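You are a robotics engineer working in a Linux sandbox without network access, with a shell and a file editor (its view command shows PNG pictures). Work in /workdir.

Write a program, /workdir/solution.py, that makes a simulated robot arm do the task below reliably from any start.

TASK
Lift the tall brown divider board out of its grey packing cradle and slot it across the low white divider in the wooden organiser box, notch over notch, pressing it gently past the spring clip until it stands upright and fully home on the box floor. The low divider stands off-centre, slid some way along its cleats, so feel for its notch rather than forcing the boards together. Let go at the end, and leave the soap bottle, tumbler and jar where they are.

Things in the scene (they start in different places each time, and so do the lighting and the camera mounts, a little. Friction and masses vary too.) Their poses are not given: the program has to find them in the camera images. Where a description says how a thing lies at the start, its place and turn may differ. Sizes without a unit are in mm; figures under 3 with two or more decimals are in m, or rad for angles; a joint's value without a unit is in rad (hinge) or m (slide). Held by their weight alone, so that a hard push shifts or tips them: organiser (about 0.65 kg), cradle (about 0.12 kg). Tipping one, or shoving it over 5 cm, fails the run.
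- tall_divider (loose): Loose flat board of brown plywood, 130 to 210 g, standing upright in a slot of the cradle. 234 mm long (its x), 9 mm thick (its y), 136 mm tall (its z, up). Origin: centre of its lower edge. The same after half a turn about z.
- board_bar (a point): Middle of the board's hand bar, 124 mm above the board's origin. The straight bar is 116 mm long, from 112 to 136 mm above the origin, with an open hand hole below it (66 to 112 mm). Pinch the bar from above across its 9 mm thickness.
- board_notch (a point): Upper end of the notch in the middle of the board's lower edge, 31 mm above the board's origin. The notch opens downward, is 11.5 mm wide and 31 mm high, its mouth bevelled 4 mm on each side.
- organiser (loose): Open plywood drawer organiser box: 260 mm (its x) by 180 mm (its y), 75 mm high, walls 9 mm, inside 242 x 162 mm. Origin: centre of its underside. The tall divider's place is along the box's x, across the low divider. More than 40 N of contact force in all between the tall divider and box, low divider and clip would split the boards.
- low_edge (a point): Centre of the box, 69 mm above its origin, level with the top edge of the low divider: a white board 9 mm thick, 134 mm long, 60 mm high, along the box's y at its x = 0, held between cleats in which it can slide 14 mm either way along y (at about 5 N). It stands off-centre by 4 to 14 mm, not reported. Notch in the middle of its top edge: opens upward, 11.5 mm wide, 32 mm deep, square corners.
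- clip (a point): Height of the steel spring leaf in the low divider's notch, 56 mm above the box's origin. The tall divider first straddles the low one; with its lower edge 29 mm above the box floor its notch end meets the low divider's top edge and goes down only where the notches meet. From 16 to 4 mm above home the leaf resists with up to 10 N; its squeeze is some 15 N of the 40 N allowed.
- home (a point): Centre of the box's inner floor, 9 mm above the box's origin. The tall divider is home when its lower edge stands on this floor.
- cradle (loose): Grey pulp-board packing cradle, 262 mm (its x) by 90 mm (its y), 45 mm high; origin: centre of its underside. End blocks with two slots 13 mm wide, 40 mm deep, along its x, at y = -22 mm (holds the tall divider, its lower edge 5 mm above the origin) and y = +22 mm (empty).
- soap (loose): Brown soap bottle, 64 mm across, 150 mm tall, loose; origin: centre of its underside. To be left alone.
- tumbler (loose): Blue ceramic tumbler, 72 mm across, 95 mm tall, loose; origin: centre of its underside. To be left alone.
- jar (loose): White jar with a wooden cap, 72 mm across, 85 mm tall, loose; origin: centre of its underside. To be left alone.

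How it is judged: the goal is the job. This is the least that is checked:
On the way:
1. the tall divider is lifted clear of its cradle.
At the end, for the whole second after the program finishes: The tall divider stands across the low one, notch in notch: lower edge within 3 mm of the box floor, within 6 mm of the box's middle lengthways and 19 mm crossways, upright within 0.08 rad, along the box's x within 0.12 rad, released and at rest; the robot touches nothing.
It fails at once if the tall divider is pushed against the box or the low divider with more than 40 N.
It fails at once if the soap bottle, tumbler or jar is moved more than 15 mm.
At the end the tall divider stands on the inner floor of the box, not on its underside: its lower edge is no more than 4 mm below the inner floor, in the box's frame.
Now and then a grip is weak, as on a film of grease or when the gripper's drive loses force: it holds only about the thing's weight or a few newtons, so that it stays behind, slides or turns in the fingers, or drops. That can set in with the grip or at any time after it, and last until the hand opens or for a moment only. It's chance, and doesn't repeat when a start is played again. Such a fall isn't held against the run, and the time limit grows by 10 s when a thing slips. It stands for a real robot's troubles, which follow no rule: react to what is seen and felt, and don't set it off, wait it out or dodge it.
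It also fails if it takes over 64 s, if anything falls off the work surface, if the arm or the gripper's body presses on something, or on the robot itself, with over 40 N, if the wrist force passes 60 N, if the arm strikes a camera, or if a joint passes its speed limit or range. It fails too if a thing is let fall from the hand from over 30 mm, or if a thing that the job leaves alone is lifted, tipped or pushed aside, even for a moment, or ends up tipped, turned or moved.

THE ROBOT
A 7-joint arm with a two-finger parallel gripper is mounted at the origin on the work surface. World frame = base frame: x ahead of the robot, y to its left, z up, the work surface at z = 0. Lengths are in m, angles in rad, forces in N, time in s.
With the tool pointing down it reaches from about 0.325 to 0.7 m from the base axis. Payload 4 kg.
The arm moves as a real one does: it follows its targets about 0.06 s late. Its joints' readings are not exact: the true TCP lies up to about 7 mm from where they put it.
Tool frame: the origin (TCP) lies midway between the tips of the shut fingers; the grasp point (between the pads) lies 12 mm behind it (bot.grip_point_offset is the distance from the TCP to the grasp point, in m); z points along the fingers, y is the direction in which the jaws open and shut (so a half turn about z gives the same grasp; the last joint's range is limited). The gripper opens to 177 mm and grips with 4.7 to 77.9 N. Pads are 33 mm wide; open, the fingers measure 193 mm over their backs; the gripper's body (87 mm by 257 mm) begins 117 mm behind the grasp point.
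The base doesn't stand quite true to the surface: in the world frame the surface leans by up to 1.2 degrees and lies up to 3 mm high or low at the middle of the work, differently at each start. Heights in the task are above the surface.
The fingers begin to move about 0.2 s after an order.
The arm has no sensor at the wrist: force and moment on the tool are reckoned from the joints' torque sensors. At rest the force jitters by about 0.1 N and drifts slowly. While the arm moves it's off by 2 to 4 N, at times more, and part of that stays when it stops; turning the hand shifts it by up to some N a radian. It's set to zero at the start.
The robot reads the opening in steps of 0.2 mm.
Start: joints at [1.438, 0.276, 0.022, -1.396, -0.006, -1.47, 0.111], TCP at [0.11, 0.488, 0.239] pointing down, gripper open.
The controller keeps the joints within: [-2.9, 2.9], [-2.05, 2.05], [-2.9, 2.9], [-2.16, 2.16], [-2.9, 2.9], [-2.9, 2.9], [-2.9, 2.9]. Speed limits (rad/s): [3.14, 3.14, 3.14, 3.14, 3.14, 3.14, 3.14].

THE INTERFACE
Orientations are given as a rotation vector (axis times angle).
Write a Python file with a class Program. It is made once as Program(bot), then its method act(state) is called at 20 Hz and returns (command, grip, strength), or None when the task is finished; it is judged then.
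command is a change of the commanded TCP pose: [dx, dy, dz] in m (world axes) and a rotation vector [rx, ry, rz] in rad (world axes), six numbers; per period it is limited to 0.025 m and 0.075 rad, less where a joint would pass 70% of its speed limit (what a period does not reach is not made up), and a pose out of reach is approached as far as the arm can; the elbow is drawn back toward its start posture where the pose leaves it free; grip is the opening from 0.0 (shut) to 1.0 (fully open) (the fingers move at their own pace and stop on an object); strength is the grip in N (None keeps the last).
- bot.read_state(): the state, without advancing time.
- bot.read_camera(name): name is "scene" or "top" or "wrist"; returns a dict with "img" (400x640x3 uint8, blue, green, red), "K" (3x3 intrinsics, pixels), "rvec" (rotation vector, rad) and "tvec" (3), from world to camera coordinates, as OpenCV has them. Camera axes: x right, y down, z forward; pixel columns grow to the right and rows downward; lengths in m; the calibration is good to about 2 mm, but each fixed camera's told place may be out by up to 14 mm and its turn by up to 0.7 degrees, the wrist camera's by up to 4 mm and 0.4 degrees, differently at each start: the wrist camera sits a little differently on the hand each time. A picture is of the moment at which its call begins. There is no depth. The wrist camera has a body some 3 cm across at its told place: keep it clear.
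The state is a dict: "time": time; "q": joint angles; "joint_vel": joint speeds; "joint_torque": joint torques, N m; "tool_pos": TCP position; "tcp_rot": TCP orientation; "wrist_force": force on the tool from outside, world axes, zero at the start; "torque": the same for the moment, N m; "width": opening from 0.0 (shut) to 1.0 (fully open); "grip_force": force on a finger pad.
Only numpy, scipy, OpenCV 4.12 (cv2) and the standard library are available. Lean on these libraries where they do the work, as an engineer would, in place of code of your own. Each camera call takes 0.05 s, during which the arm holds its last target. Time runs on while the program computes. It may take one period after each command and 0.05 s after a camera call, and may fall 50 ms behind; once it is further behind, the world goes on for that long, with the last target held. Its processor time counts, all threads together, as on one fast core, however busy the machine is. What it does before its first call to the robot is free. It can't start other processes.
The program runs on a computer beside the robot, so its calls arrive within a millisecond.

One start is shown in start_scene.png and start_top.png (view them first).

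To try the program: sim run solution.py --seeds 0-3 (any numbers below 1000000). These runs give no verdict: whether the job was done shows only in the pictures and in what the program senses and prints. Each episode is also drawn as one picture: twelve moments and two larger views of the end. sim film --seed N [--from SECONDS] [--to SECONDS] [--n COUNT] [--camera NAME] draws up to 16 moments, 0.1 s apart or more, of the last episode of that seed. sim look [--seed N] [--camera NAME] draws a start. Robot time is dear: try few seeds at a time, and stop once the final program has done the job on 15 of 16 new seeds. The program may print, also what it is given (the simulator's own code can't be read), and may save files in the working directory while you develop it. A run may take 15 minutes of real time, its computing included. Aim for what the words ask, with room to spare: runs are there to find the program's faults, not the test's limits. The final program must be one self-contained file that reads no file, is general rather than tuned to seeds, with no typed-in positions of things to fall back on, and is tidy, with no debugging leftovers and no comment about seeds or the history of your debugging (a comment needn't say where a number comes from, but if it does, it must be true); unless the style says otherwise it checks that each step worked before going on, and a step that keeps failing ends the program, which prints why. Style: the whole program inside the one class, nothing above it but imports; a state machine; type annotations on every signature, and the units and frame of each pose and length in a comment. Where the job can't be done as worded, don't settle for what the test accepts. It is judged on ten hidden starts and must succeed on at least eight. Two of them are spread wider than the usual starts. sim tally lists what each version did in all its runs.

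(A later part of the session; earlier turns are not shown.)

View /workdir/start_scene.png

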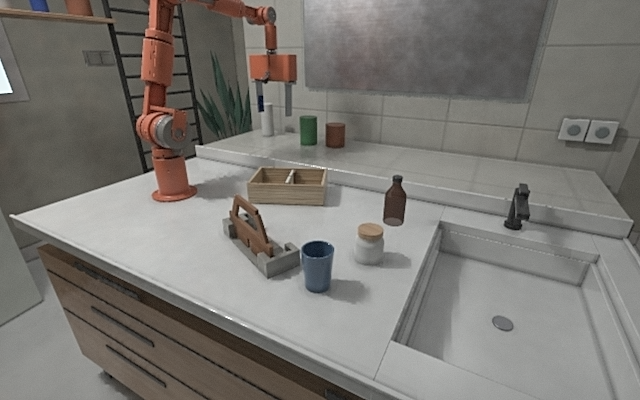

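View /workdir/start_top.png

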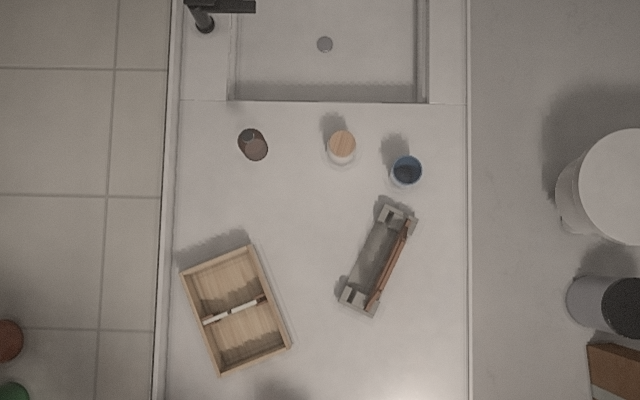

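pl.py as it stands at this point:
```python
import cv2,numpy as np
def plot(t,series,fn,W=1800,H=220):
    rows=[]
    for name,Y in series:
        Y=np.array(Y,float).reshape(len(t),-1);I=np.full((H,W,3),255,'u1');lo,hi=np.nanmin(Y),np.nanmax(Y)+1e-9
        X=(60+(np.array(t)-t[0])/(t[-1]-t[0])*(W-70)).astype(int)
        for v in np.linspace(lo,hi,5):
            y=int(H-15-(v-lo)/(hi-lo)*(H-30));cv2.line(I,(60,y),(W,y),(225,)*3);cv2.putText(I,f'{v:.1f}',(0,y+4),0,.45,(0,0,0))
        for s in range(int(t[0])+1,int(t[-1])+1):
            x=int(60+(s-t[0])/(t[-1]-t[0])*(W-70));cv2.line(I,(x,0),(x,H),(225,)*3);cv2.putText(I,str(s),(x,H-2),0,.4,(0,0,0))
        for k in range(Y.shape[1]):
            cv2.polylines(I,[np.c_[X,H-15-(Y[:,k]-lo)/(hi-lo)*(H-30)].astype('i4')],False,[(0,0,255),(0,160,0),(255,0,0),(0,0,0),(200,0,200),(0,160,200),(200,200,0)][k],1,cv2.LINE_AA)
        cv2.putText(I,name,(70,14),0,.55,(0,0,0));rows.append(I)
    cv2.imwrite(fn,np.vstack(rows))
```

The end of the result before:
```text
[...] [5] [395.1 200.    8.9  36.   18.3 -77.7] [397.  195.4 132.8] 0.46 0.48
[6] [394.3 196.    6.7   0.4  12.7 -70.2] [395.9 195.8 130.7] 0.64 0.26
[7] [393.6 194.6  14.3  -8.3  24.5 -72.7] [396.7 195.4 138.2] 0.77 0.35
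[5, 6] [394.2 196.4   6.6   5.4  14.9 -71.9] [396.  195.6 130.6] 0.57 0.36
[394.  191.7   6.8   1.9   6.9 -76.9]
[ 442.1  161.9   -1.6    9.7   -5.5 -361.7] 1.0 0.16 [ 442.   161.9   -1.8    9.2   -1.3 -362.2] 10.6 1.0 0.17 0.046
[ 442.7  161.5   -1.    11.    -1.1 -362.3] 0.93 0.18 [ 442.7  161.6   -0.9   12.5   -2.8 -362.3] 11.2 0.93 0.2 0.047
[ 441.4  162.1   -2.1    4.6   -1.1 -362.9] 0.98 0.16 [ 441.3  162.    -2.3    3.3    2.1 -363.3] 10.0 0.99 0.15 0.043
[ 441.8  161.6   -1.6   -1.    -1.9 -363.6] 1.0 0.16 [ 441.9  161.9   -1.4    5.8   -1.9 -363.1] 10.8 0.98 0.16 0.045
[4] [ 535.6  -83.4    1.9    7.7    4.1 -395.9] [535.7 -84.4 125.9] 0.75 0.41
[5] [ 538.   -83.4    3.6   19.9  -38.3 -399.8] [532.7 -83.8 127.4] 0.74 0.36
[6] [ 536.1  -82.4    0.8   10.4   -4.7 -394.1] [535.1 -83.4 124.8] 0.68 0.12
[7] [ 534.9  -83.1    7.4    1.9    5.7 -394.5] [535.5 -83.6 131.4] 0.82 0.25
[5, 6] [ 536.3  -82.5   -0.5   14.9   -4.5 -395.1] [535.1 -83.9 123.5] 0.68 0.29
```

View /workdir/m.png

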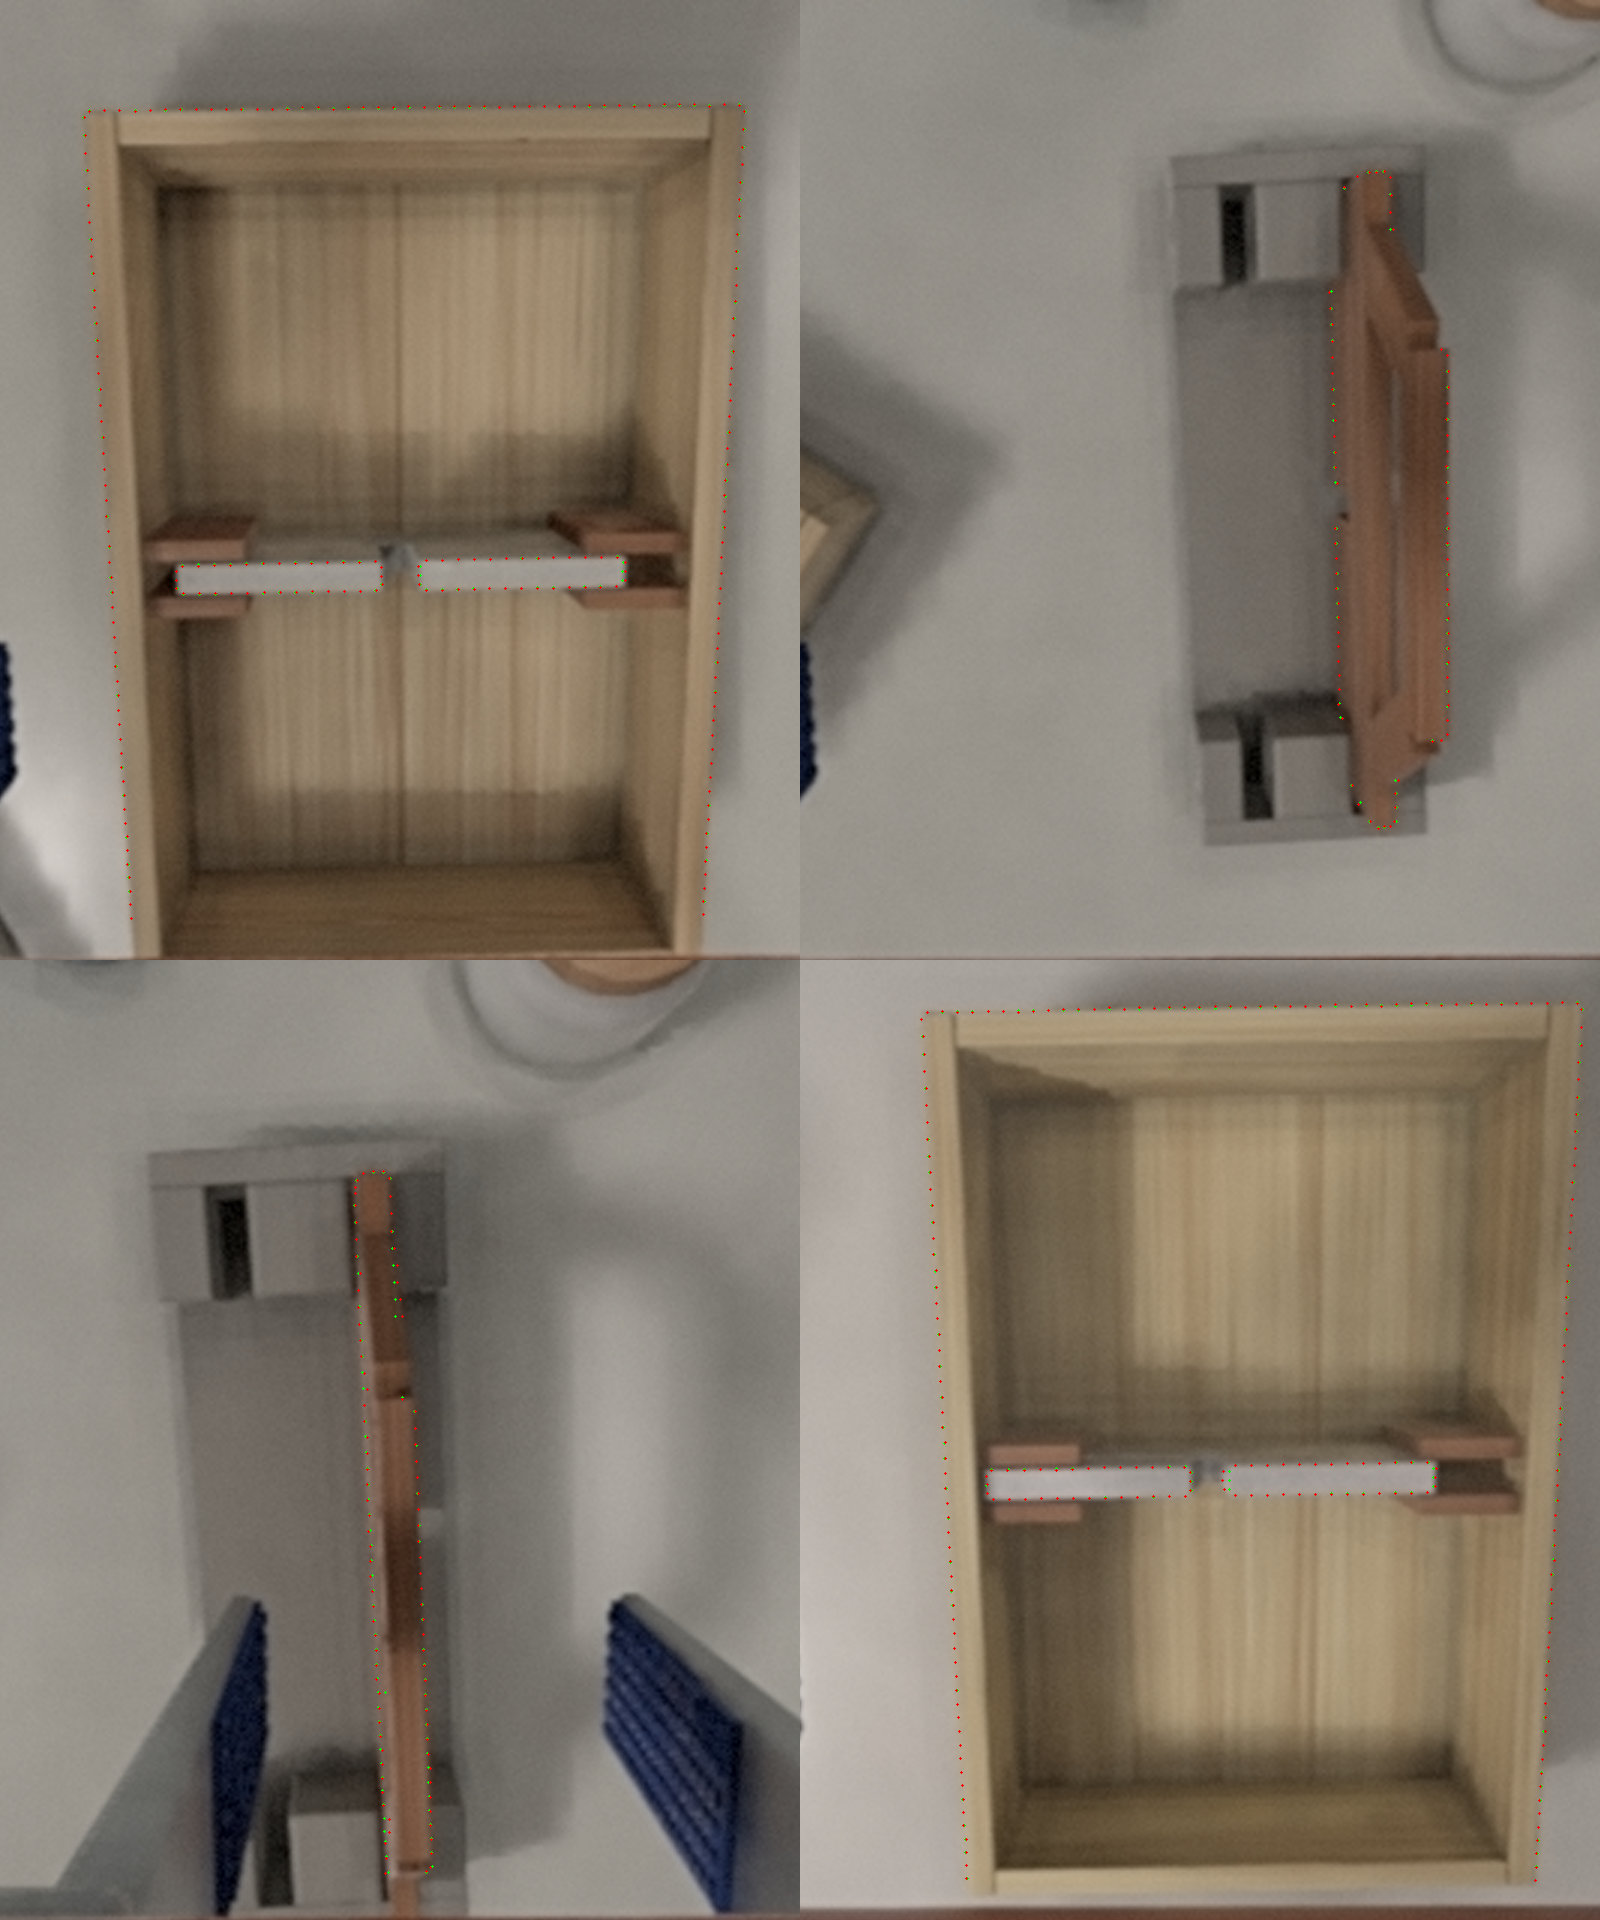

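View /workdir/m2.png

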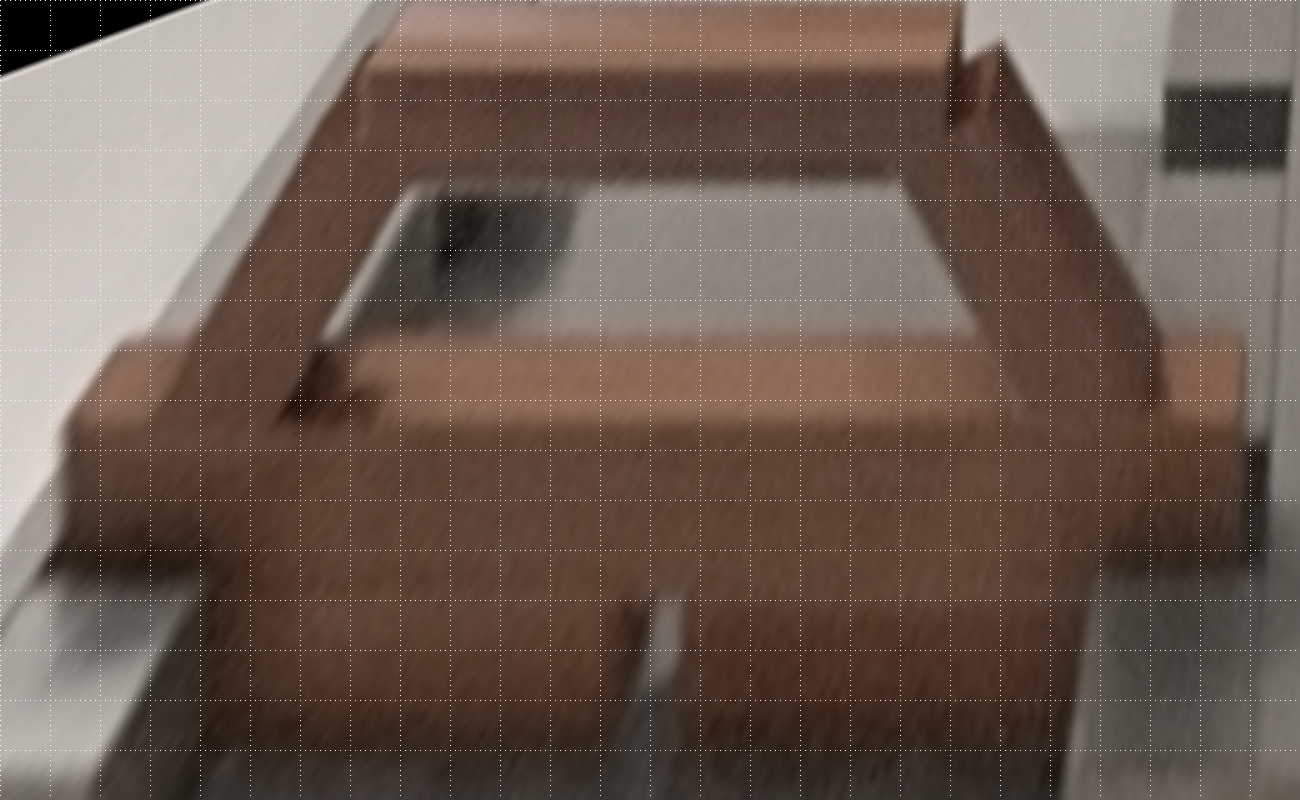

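```bash
cd /workdir; cat > solution.py <<'E'
import enum
import itertools
from typing import Any, Generator, NamedTuple

import cv2
import numpy as np
from scipy.optimize import least_squares
from scipy.spatial.transform import Rotation


class Program:
    class Step(enum.Enum):
        SURVEY = enum.auto()
        FIND_BOX = enum.auto()
        FIND_BOARD = enum.auto()
        GRASP = enum.auto()
        LIFT = enum.auto()
        CARRY = enum.auto()
        STRADDLE = enum.auto()
        FEEL = enum.auto()
        PRESS = enum.auto()
        RELEASE = enum.auto()
        VERIFY = enum.auto()
        DONE = enum.auto()

    class Failure(Exception):
        pass

    class View(NamedTuple):
        K: np.ndarray
        cam_from_world: np.ndarray
        tool: np.ndarray
        maps: dict
        hidden: np.ndarray

    class Model(NamedTuple):
        parts: list
        colour: str
        contrast: float
        slides: bool = False

    class Fit(NamedTuple):
        pose: np.ndarray
        slide: float
        support: float

    Command = tuple[np.ndarray, float, float]
    Motion = Generator[Command, None, Any]

    PERIOD = 0.05
    FULL_OPENING = 0.177
    TIP_HEIGHT = 0.100
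    FLOOR = 0.009
    RIM = 0.075
    MEET = 0.038
    CARRY_HEIGHT = 0.170
    LOOK_HEIGHT = 0.22

    def __init__(self, bot: Any) -> None:
        self.bot = bot
        plate, cuboid = self._plate, self._cuboid
        self.box_model = self.Model([cuboid((-130, 130), (-90, 90), (0, 75))], "wood", 6)
        self.low_model = self.Model([cuboid((-4.5, 4.5), (s * 5.75, s * 67), (69,)) for s in (-1, 1)], "white", 10, True)
        handle = [cuboid((-58, 58), (-4.5, 4.5), (112, 136))]
        handle += [plate([(s * 100.5, 66), (s * 66.5, 127.5), (s * 47.3, 116.8), (s * 75, 66)]) for s in (-1, 1)]
        self.board_model = self.Model(handle + [cuboid((-117, 117), (-4.5, 4.5), (0, 66))], "red", 3)
        self.cradled_model = self.Model(handle + [cuboid((-117, 117), (-4.5, 4.5), (40, 66)),
                                                  cuboid((-85, 85), (-4.5, 4.5), (0, 66))], "red", 3)
        self.grasp = self._pose((0, 0, self.TIP_HEIGHT), (np.pi, 0, 0))
        self.opening = self.FULL_OPENING
        self.strength = 60.0
        self.state = {}
        self.target = None
        self.bias = np.zeros(6)
        self.slide = 0.0
        self.machine = self._run()

    def act(self, state: dict) -> Command | None:
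        self.state = state
        if self.target is None:
            self.target = self._tool()
        return next(self.machine, None)

    def _run(self) -> Motion:
        step = self.Step.SURVEY
        try:
            while step is not self.Step.DONE:
                self.step = step
                step = yield from getattr(self, "_" + step.name.lower())()
        except self.Failure as failure:
            print(f"Stopped in {step.name}: {failure}")

    def note(self, *a):
        pass

    # states
    def _survey(self) -> Motion:
        view = self._view("top")
        self.box, s1 = self._search(view, "wood", 20, self.RIM, (0.26, 0.18), 0.0)
        self.board, s2 = self._search(view, "red", 8, 0.08, (0.234, 0.016), 0.005)
        self.note("survey", self.box, s1, self.board, s2)
        yield from self._hold(0.05)
        return self.Step.FIND_BOX

    def _find_box(self) -> Motion:
        yield from self._goto(self._above(self.box, -0.02, 0.016, self.LOOK_HEIGHT), 0.35)
        view = self._view("wrist")
        spread = (0.02, 0.02, 0.01, 0.02, 0.02, 0.1)
        rough = self._fit([view], self.box, [self.box_model], spread, (30, 12, 4))
        fit = self._fit([view], rough.pose, [self.box_model, self.low_model], spread, (16, 6, 3))
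        self.box, self.slide = fit.pose, fit.slide
        self.note("box", *fit)
        return self.Step.FIND_BOARD

    def _find_board(self) -> Motion:
        views = []
        side = np.sign((np.linalg.inv(self.board) @ self._tool())[1, 3])
        for y in (0.016 + 0.07 * side, 0.016 - 0.07 * side):
            yield from self._goto(self._above(self.board, -0.02, y, self.LOOK_HEIGHT), 0.35)
            views.append(self._view("wrist"))
        start = self._on_surface(self.board, 0.005)
        rough = self._fit(views, start, [self.cradled_model], (0.02, 0.02, 0.001, 0.01, 0.002, 0.1), (30, 15, 8))
        fit = self._fit(views, rough.pose, [self.cradled_model], (0.02, 0.02, 0.002, 0.03, 0.003, 0.1), (5, 3, 3))
        self.board = fit.pose
        self.note("board", start, *fit)
        return self.Step.GRASP

    def _grasp(self) -> Motion:
        self.opening = 0.045
        yield from self._goto(self.board @ self._pose((0, 0, 0.055)) @ self.grasp, 0.25, 0.2)
        yield from self._goto(self.board @ self.grasp, 0.1, 0.3)
        self.opening = 0.0
        yield from self._hold(0.7)
        self.held = np.linalg.inv(self._tool()) @ self.board
        self.note("grasp", self.held, self.state["width"] * 177, self.state["grip_force"])
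        self._look_at_held()
        return self.Step.LIFT

    def _lift(self) -> Motion:
        yield from self._goto(self.board @ self._pose((0, 0, 0.02)) @ self.grasp, 0.1, 0.1)
        self._look_at_held()
        yield from self._goto(self.board @ self._pose((0, 0, self.CARRY_HEIGHT)) @ self.grasp, 0.2, 0.1)
        self._look_at_held()
        return self.Step.CARRY

    def _carry(self) -> Motion:
        yield from self._goto(self._holding_at(self.CARRY_HEIGHT), 0.25, 0.0)
        self._look_at_held()
        yield from self._goto(self._holding_at(self.RIM + 0.015), 0.15, 0.3)
        return self.Step.STRADDLE

    def _straddle(self) -> Motion:
        yield from self._align(self.RIM + 0.010, 0.0015)
        yield from self._goto(self._holding_at(self.MEET + 0.006), 0.04, 0.2)
        return self.Step.FEEL

    def _feel(self) -> Motion:
        yield from self._align(self.MEET + 0.005, 0.0005)
        return self.Step.PRESS

    def _press(self) -> Motion:
        base = yield from self._tare()
        up = self.box[:3, 2]
        for i in range(150):
            f = (self.state["wrist_force"] - base) @ up
            h = self._board_in_box()[2, 3]
            if f > 15 or (f > 6 and h > 0.032) or h < 0.003:
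                break
            yield self._command(np.r_[-up * (0.012 if h > 0.015 else 0.005) * self.PERIOD, 0, 0, 0])
        self.note("press", f, self._board_in_box())
        yield from self._hold(0.3)
        self._look_at_held()
        self._look_at_box()
        self.note("pressed", self._board_in_box())
        return self.Step.RELEASE

    def _release(self) -> Motion:
        self.board = self._tool() @ self.held
        self.opening = 0.06
        yield from self._hold(0.6)
        yield from self._goto(self._pose((0, 0, 0.07)) @ self._tool(), 0.15, 0.0)
        self.opening = self.FULL_OPENING
        return self.Step.VERIFY

    def _verify(self) -> Motion:
        views = []
        for y in (0.016 + 0.07, 0.016 - 0.07):
            yield from self._goto(self._above(self.board, -0.02, y, self.LOOK_HEIGHT), 0.35)
            views.append(self._view("wrist"))
            box = self._fit(views[-1:], self.box, [self.box_model], (.005, .005, .005, .005, .005, .02), (6, 3))
            views[-1] = views[-1]._replace(cam_from_world=views[-1].cam_from_world @ box.pose)
        fit = self._fit(views, np.linalg.inv(self.box) @ self.board, [self.board_model], (0.02, 0.02, 0.02, 0.03, 0.03, 0.1), (8, 5, 3, 3))
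        self.note("verify", *fit)
        return self.Step.DONE

    # held
    def _board_in_box(self) -> np.ndarray:
        return np.linalg.inv(self.box) @ self._tool() @ self.held

    def _holding_at(self, height: float) -> np.ndarray:
        return self.box @ self._pose((0, self.slide, height)) @ np.linalg.inv(self.held)

    def _look_at_held(self, view: View | None = None) -> None:
        view = view or self._view("wrist", True)
        fit = self._fit([view], view.tool @ self.held, [self.board_model], (0.003, 0.003, 0.002, 0.005, 0.004, 0.01), (8, 3, 3))
        self.held = np.linalg.inv(view.tool) @ fit.pose
        self.note("held", self.held, fit.support, self.state["width"] * 177, self.state["grip_force"])

    def _look_at_box(self) -> None:
        view = self._view("wrist", True)
        self._look_at_held(view)
        self._paint(view.hidden, view, view.tool @ self.held, self.board_model.parts, 3)
        fit = self._fit([view], self.box, [self.box_model, self.low_model], (.005, .005, .003, .003, .003, .02), (6, 3), self.slide)
        self.box, self.slide = fit.pose, fit.slide
        self.note("box", *fit)

    def _align(self, height: float, tolerance: float) -> Motion:
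        for _ in range(4):
            self._look_at_box()
            error = self._board_in_box()[:2, 3] - (0, self.slide)
            self.note("align", self._board_in_box(), error * 1e3)
            if abs(error[1]) < tolerance and abs(error[0]) < 0.001:
                break
            yield from self._goto(self._holding_at(height), 0.03, 0.25)

    # motion
    def _tool(self) -> np.ndarray:
        return self._pose(self.state["tool_pos"], self.state["tcp_rot"])

    def _command(self, change: np.ndarray) -> Command:
        self.target = self._moved(self.target, change)
        return change, self.opening / self.FULL_OPENING, self.strength

    def _hold(self, seconds: float) -> Motion:
        for _ in range(round(seconds / self.PERIOD)):
            yield self._command(np.zeros(6))

    def _tare(self) -> Motion:
        forces = []
        for _ in range(6):
            yield self._command(np.zeros(6))
            forces.append(self.state["wrist_force"])
        return np.mean(forces, axis=0)

    def _goto(self, goal: np.ndarray, speed: float, settle: float = 0.35) -> Motion:
        change = self._between(self.target, goal) - self.bias
        seconds = max(0.15, 1.3 * np.linalg.norm(change[:3]) / speed + 0.1, 1.5 * np.linalg.norm(change[3:]))
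        t = np.linspace(0, 1, int(np.ceil(seconds / self.PERIOD)) + 1)
        for share in np.diff(t * t * (3 - 2 * t)):
            yield self._command(change * share)
        yield from self._hold(settle)
        if settle >= 0.25:
            self.bias = self._between(self.target, self._tool())

    # geometry
    @staticmethod
    def _pose(position: Any, rotvec: Any = (0, 0, 0)) -> np.ndarray:
        pose = np.eye(4)
        pose[:3, :3] = cv2.Rodrigues(np.array(rotvec, float).ravel())[0]
        pose[:3, 3] = np.ravel(position)
        return pose

    @staticmethod
    def _between(a: np.ndarray, b: np.ndarray) -> np.ndarray:
        return np.r_[b[:3, 3] - a[:3, 3], Rotation.from_matrix(b[:3, :3] @ a[:3, :3].T).as_rotvec()]

    def _moved(self, pose: np.ndarray, change: np.ndarray) -> np.ndarray:
        moved = self._pose(pose[:3, 3] + change[:3], change[3:])
        moved[:3, :3] = moved[:3, :3] @ pose[:3, :3]
        return moved

    def _above(self, thing: np.ndarray, x: float, y: float, height: float) -> np.ndarray:
        level = self._pose((*thing[:2, 3], 0), (0, 0, np.arctan2(thing[1, 0], thing[0, 0])))
        return level @ self._pose((x, y, height), (np.pi, 0, 0))

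    def _on_surface(self, thing: np.ndarray, height: float) -> np.ndarray:
        local = np.linalg.inv(self.box) @ thing
        return self.box @ self._pose((*local[:2, 3], height), (0, 0, np.arctan2(local[1, 0], local[0, 0])))

    @staticmethod
    def _cuboid(xs: tuple, ys: tuple, zs: tuple) -> np.ndarray:
        return np.array(list(itertools.product(xs, ys, zs))) / 1000

    @staticmethod
    def _plate(outline: list) -> np.ndarray:
        return np.array([(x, y, z) for x, z in outline for y in (-4.5, 4.5)]) / 1000

    # vision
    def _view(self, camera: str, holding: bool = False) -> View:
        self.state = self.bot.read_state()
        shot = self.bot.read_camera(camera)
        image = shot["img"].astype(np.float32)
        sample = image[:300:4, 160:480:4].reshape(-1, 3) + 1 if camera == "top" else image[:300:4, ::4].reshape(-1, 3) + 1
        tint = sample / sample[:, 1:2]
        colourful = np.abs(tint - np.median(tint, axis=0)).sum(axis=1)
        image /= np.median(tint[colourful <= np.median(colourful)], axis=0)
        blue, green, red = cv2.split(cv2.GaussianBlur(image, (0, 0), 0.7))
        maps = {"wood": red - blue, "red": red - green - 0.35 * (green - blue), "white": blue}
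        view = self.View(np.array(shot["K"]), self._pose(shot["tvec"], shot["rvec"]), self._tool(), maps, np.zeros(blue.shape, np.uint8))
        if camera == "wrist":
            gap = self.state["width"] * self.FULL_OPENING * 500
            fingers = [np.vstack([self._cuboid((-15, 15), (s * gap, s * (gap + 8)), (0,)),
                                  self._cuboid((-20, 20), (s * gap, s * (gap + 25)), (-120,))]) for s in (-1, 1)]
            self._paint(view.hidden, view, view.tool, fingers, 8)
            view.hidden[308:] = 1
        return view

    @staticmethod
    def _project(view: View, pose: np.ndarray, points: np.ndarray) -> np.ndarray:
        matrix = view.K @ (view.cam_from_world @ pose)[:3]
        scaled = points @ matrix[:, :3].T + matrix[:, 3]
        return scaled[:, :2] / scaled[:, 2:]

    def _paint(self, mask: np.ndarray, view: View, pose: np.ndarray, parts: list, margin: int = 0) -> None:
        for part in parts:
            hull = cv2.convexHull(np.round(self._project(view, pose, part) * 16).astype(np.int32))
            cv2.fillConvexPoly(mask, hull, 1, shift=4)
            if margin:
                cv2.polylines(mask, [hull], True, 1, 2 * margin, shift=4)

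    def _search(self, view: View, colour: str, full: float, height: float, size: tuple, base: float) -> tuple:
        cell, x0, y0 = 0.004, 0.05, -0.6
        xs, ys = np.meshgrid(x0 + cell * np.arange(225), y0 + cell * np.arange(300))
        pixels = self._project(view, np.eye(4), np.c_[xs.ravel(), ys.ravel(), np.full(xs.size, height)])
        plan = cv2.remap(view.maps[colour], pixels.reshape(*xs.shape, 2).astype(np.float32), None, cv2.INTER_LINEAR)
        plan = np.clip(plan / full, 0, 1)
        reach = (np.hypot(xs, ys) > 0.28) & (np.hypot(xs, ys) < 0.75)
        u, v = np.meshgrid(*[cell * np.arange(-48, 49)] * 2)
        best = (-1.0, None)
        for yaw in np.radians(np.arange(-90, 90, 4)):
            outside = np.maximum(np.abs(u * np.cos(yaw) + v * np.sin(yaw)) - size[0] / 2,
                                 np.abs(v * np.cos(yaw) - u * np.sin(yaw)) - size[1] / 2)
            inner, ring = outside < 0, (outside > 0.008) & (outside < 0.028)
            score = cv2.filter2D(plan, -1, (inner / inner.sum() - ring / ring.sum()).astype(np.float32)) * reach
            peak = np.unravel_index(score.argmax(), score.shape)
            if score[peak] > best[0]:
                best = (float(score[peak]), self._pose((xs[peak], ys[peak], base), (0, 0, yaw)))
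        return best[1], best[0]

    def _outline(self, view: View, pose: np.ndarray, parts: list) -> tuple:
        points, normals = [], []
        for part in parts:
            corners = self._project(view, pose, part)
            hull = cv2.convexHull(corners.astype(np.float32), returnPoints=False).ravel()
            for i, j in zip(hull, np.roll(hull, -1)):
                du, dv = corners[j] - corners[i]
                length = np.hypot(du, dv)
                if length >= 5:
                    t = np.linspace(2 / length, 1 - 2 / length, max(4, int(length / 5)))
                    points.append(part[i] + np.outer(t, part[j] - part[i]))
                    normals.append(np.tile((dv / length, -du / length), (len(t), 1)))
        points, normals = np.vstack(points), np.vstack(normals)
        covered = view.hidden.copy()
        self._paint(covered, view, pose, parts)
        beside = (self._project(view, pose, points) + 2.5 * normals).astype(np.float32)
        free = cv2.remap(covered, beside[None], None, cv2.INTER_NEAREST, borderValue=1)[0] == 0
        return points[free], normals[free]

    @staticmethod
    def _edges(image: np.ndarray, pixels: np.ndarray, normals: np.ndarray, radius: float) -> tuple:
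        steps = np.arange(-radius - 1, radius + 1.01, 0.25)
        rays = pixels[:, None] + steps[:, None] * normals[:, None]
        along = (normals[:, ::-1] * (1, -1))[:, None]
        profile = np.mean([cv2.remap(image, (rays + k * along).astype(np.float32), None, cv2.INTER_LINEAR,
                                     borderMode=cv2.BORDER_REPLICATE) for k in (-1, 0, 1)], axis=0)
        drop = profile[:, :-8] - profile[:, 8:]
        at, peak = drop.argmax(axis=1), drop.max(axis=1)
        weight = np.clip(drop - 0.6 * peak[:, None], 0, None) * (np.abs(np.arange(drop.shape[1]) - at[:, None]) <= 6)
        offset = weight @ steps[4:-4] / (weight.sum(axis=1) + 1e-9)
        return pixels + offset[:, None] * normals, peak * ((at > 0) & (at < drop.shape[1] - 1))

    def _fit(self, views: list, guess: np.ndarray, models: list, spread: tuple, radii: tuple, slide: float = 0.0) -> Fit:
        scale = np.r_[spread, 0.02]

        def place(x: np.ndarray, slides: bool) -> np.ndarray:
            pose = guess @ self._pose(x[:3], x[3:6])
            return pose @ self._pose((0, slide + x[6], 0)) if slides else pose

        def residuals(x: np.ndarray) -> np.ndarray:
            misses = [((self._project(view, place(x, slides), points) - edges) * normals).sum(axis=1)
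                      for view, slides, points, normals, edges in matches]
            return np.concatenate(misses + [x / scale])

        x = np.zeros(7)
        for radius in radii:
            matches, sought = [], 0
            for view, model in itertools.product(views, models):
                pose = place(x, model.slides)
                points, normals = self._outline(view, pose, model.parts)
                if len(points):
                    edges, contrast = self._edges(view.maps[model.colour], self._project(view, pose, points), normals, radius)
                    found = contrast > model.contrast
                    matches.append((view, model.slides, points[found], normals[found], edges[found]))
                    sought += len(points)
            x = least_squares(residuals, x, loss="soft_l1", f_scale=max(0.3, radius / 10), x_scale=scale, max_nfev=10).x
        support = np.sum(np.abs(residuals(x)[:-7]) < 1) / max(sought, 1)
        return self.Fit(place(x, False), slide + x[6], float(support))
E
cat > devtail.py <<'E'


import pickle, hashlib, sys
Base = Program
class Spy:
    def __init__(s, bot, pics): s.b=bot; s.pics=pics; s.grip_point_offset=bot.grip_point_offset
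    def read_state(s): return s.b.read_state()
    def read_camera(s, n):
        st=s.b.read_state(); c=s.b.read_camera(n); s.pics.append((n,st,c)); return c
class Program(Base):
    def __init__(s, bot):
        s.pics=[]; s.log=[]; s.notes=[]
        Base.__init__(s, Spy(bot, s.pics))
    def note(s, *a):
        s.notes.append((s.state['time'],len(s.pics)-1,a))
        def f(x):
            if isinstance(x,np.ndarray) and x.shape==(4,4):
                e=Rotation.from_matrix(x[:3,:3]).as_euler('xyz'); e[0]=(e[0]+np.pi/2)%np.pi-np.pi/2
                return '['+' '.join(f'{v:.1f}' for v in x[:3,3]*1e3)+' | '+' '.join(f'{v:.0f}' for v in e*1e3)+']'
            if isinstance(x,np.ndarray): return str(np.round(x,2))
            if isinstance(x,float): return f'{x:.4g}'
            return str(x)
        s.txt=getattr(s,'txt',[])+[f"{s.state['time']:.2f} "+' '.join(map(f,a))]
    def act(s, st):
        try: r=Base.act(s, st)
        except Exception:
            s.dump(); raise
        s.log.append((st, s.target.copy(), s.step.name))
        if r is None: s.dump()
        return r
    def dump(s):
        h=hashlib.md5(s.pics[0][2]['img'].tobytes()).hexdigest()[:6]
        pickle.dump((s.log,s.pics,s.notes),open(f'/workdir/d/r_{h}.pkl','wb'))
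        open(f'/workdir/d/r_{h}.txt','w').write('\n'.join(s.txt)+'\n')
        print(h); print('\n'.join(s.txt if VERBOSE else [t for t in s.txt if t.split()[1] in SHOW]))
VERBOSE=True
SHOW=('verify','press','slip','probe')
E
cat solution.py devtail.py > dev.py; sim run dev.py --seeds 0-1
```

```text
seed 0: ran (21.92 s, 0.23 s of it while the program computed)
  peaks (forces smoothed over 0.04 s; joint_speed as a share of its limit): {'wrist_N': 7.67, 'joint_speed': 0.46}
  printed:
    13bca0
    0.00 survey [478.0 172.0 0.0 | 0 0 -454] 0.8261 [590.0 -156.0 5.0 | 0 0 175] 0.7242
    3.42 box [469.4 176.2 3.9 | 20 -1 -425] 0.004726 1
    6.08 board [590.0 -156.0 4.1 | 16 -12 174] [583.1 -154.1 3.6 | 20 -7 216] 0 0.7744
    8.72 grasp [2.4 -1.1 99.6 | -1 1 -4] 8.629 60
    8.72 held [1.4 0.9 96.5 | -3 3 -3] 0.8955 8.629 60
    9.28 held [1.5 0.8 96.7 | -2 3 -3] 0.9242 8.629 60
    10.53 held [1.5 0.8 97.5 | -3 2 -4] 0.942 8.629 60
    12.53 held [1.5 2.1 97.4 | -11 2 -9] 0.7031 8.629 60
    13.68 held [1.6 2.6 97.4 | -12 2 -13] 0.7344 8.629 60
    13.68 box [468.9 176.0 4.1 | 20 2 -425] 0.004452 1
    13.68 align [0.0 3.9 90.2 | -4 -3 3] [ 0.01 -0.53]
    15.57 held [1.5 2.6 97.4 | -12 2 -12] 0.75 8.629 60
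    15.57 box [468.6 175.7 4.0 | 21 3 -425] 0.004332 1
    15.57 align [0.2 5.4 44.0 | -1 -1 -0] [0.23 1.08]
    16.07 held [1.5 2.6 97.4 | -13 2 -11] 0.75 8.629 60
    16.07 box [468.6 175.7 4.0 | 22 4 -425] 0.004381 1
    16.07 align [0.3 4.9 42.9 | -1 -1 -1] [0.3  0.48]
    16.98 press 7.767 [0.7 5.2 38.0 | -0 -2 -0]
    17.27 held [1.3 2.9 97.4 | -14 2 -10] 0.6923 8.629 60
    17.32 held [1.4 2.8 97.3 | -14 2 -8] 0.7077 8.629 60
    17.32 box [468.6 175.7 4.1 | 23 5 -425] 0.004339 1
    17.32 pressed [0.6 5.3 37.8 | -2 -3 -3]
    20.57 verify [-4.3 -3.3 30.5 | -44 16 -14] 0 0.06071
seed 1: ran (24.57 s, 0.22 s of it while the program computed)
  peaks (forces smoothed over 0.04 s; joint_speed as a share of its limit): {'wrist_N': 14.08, 'joint_speed': 0.55}
  printed:
    61bc33
    0.00 survey [490.0 -44.0 0.0 | 0 0 384] 0.8274 [390.0 204.0 5.0 | 0 0 -105] 0.8325
    3.17 box [500.0 -56.9 0.8 | 5 9 415] 0.01183 0.9826
    5.57 board [390.0 204.0 7.1 | -0 10 -105] [394.4 196.2 6.2 | 6 13 -72] 0 0.7006
    8.37 grasp [0.3 -0.4 99.1 | 1 2 -1] 8.445 59.9
    8.37 held [1.1 -0.8 99.1 | -17 2 -1] 0.7538 8.445 59.9
    8.92 held [0.6 -0.9 99.0 | -16 2 -1] 0.8281 8.445 59.9
    10.17 held [0.6 -0.8 98.9 | -19 2 -1] 0.8108 8.445 59.9
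    11.72 held [0.6 -0.9 98.8 | -19 3 0] 0.7568 8.445 59.9
    12.87 held [0.5 -1.5 98.4 | -15 3 1] 0.7105 8.445 59.9
    12.87 box [499.6 -57.0 0.6 | 5 9 414] 0.01168 0.9349
    12.87 align [0.6 12.3 90.2 | 5 -2 1] [0.63 0.64]
    14.77 held [0.6 -1.1 98.3 | -16 3 -2] 0.7368 8.445 59.9
    14.77 box [499.3 -57.0 0.8 | 6 11 414] 0.01172 0.9794
    14.77 align [0.1 11.1 44.4 | -3 -3 2] [ 0.05 -0.67]
    15.22 held [0.5 -1.1 98.2 | -17 3 -0] 0.75 8.445 59.9
    15.22 box [499.3 -57.0 0.8 | 7 12 414] 0.01177 0.9845
    15.22 align [0.1 11.4 43.3 | -3 -2 -2] [ 0.08 -0.38]
    19.57 press 15.62 [-0.7 10.7 8.4 | -4 -2 -4]
    19.87 held [0.7 -0.9 98.0 | -18 3 1] 0.6575 8.629 59.85
    19.92 held [0.7 -0.8 97.9 | -19 3 1] 0.6842 8.629 59.85
    19.92 box [499.0 -57.0 0.8 | 8 13 414] 0.0116 0.9704
    19.92 pressed [-0.3 10.4 8.8 | -7 -2 -6]
    23.22 verify [-1.0 10.4 9.2 | -8 0 -2] 0 0.7038
seed 0 drawn, picture: /workdir/pics/film_12_0.png
seed 1 drawn, picture: /workdir/pics/film_12_1.png
2 run
```

```bash
cd /workdir; cat > v4.py <<'E'
import pickle,sys,cv2,numpy as np
from pl import plot
from solution import Program
log,pics,notes=pickle.load(open(f'd/r_{sys.argv[1]}.pkl','rb'))
t0=float(sys.argv[2]);t1=float(sys.argv[3])
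L=[l for l in log if t0<=l[0]['time']<=t1]
t=[l[0]['time'] for l in L];g=lambda k:np.array([l[0][k] for l in L]);P=np.array([l[1][:3,3] for l in L])
plot(t,[('z',np.c_[P[:,2],g('tool_pos')[:,2]]*1e3),('err',np.clip((g('tool_pos')-P)*1e3,-8,8)),('F',g('wrist_force')),('M',g('torque')),('w,gf',np.c_[g('width')*177,g('grip_force')])],sys.argv[4] if len(sys.argv)>4 else 'm.png')
E
cat > v5.py <<'E'
import pickle,sys,cv2,numpy as np
from solution import Program
p=Program(None)
rows=[]
for a in sys.argv[1:]:
    h,*ts=a.split(',')
    log,pics,notes=pickle.load(open(f'd/r_{h}.pkl','rb'));row=[]
    for t in ts:
        t_,i,n=min([n for n in notes if n[2][0]=='held'],key=lambda n:abs(n[0]-float(t)))
        class B:
            read_state=lambda:pics[i][1]
            read_camera=lambda n:pics[i][2]
        p.bot=B;v=p._view('wrist');T=v.tool@n[1]
        P,N=p._outline(v,T,p.board_model.parts);uv=p._project(v,T,P);E,c=p._edges(v.maps['red'],uv,N,3)
        I=pics[i][2]['img'];Z=lambda I:cv2.resize(I[10:260,300:380],None,fx=4,fy=4,interpolation=cv2.INTER_CUBIC)
        J=Z(I);M=Z(cv2.cvtColor(np.clip(v.maps['red']*8+60,0,255).astype('u1'),cv2.COLOR_GRAY2BGR))
        for q,e,k in zip(uv,E,c):
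            cv2.circle(J,tuple(np.round((q-(300,10))*4+1.5).astype(int)),1,(0,255,0),-1)
            if k>3:cv2.circle(J,tuple(np.round((e-(300,10))*4+1.5).astype(int)),1,(0,0,255),-1)
        rows+= [J,M]
cv2.imwrite('m2.png',np.hstack(rows))
E
python3 v4.py 61bc33 12 21; python3 v5.py 13bca0,10.5,15.5 61bc33,14.8
```

View /workdir/m.png

View /workdir/m2.png

View /workdir/pics/film_12_0.png

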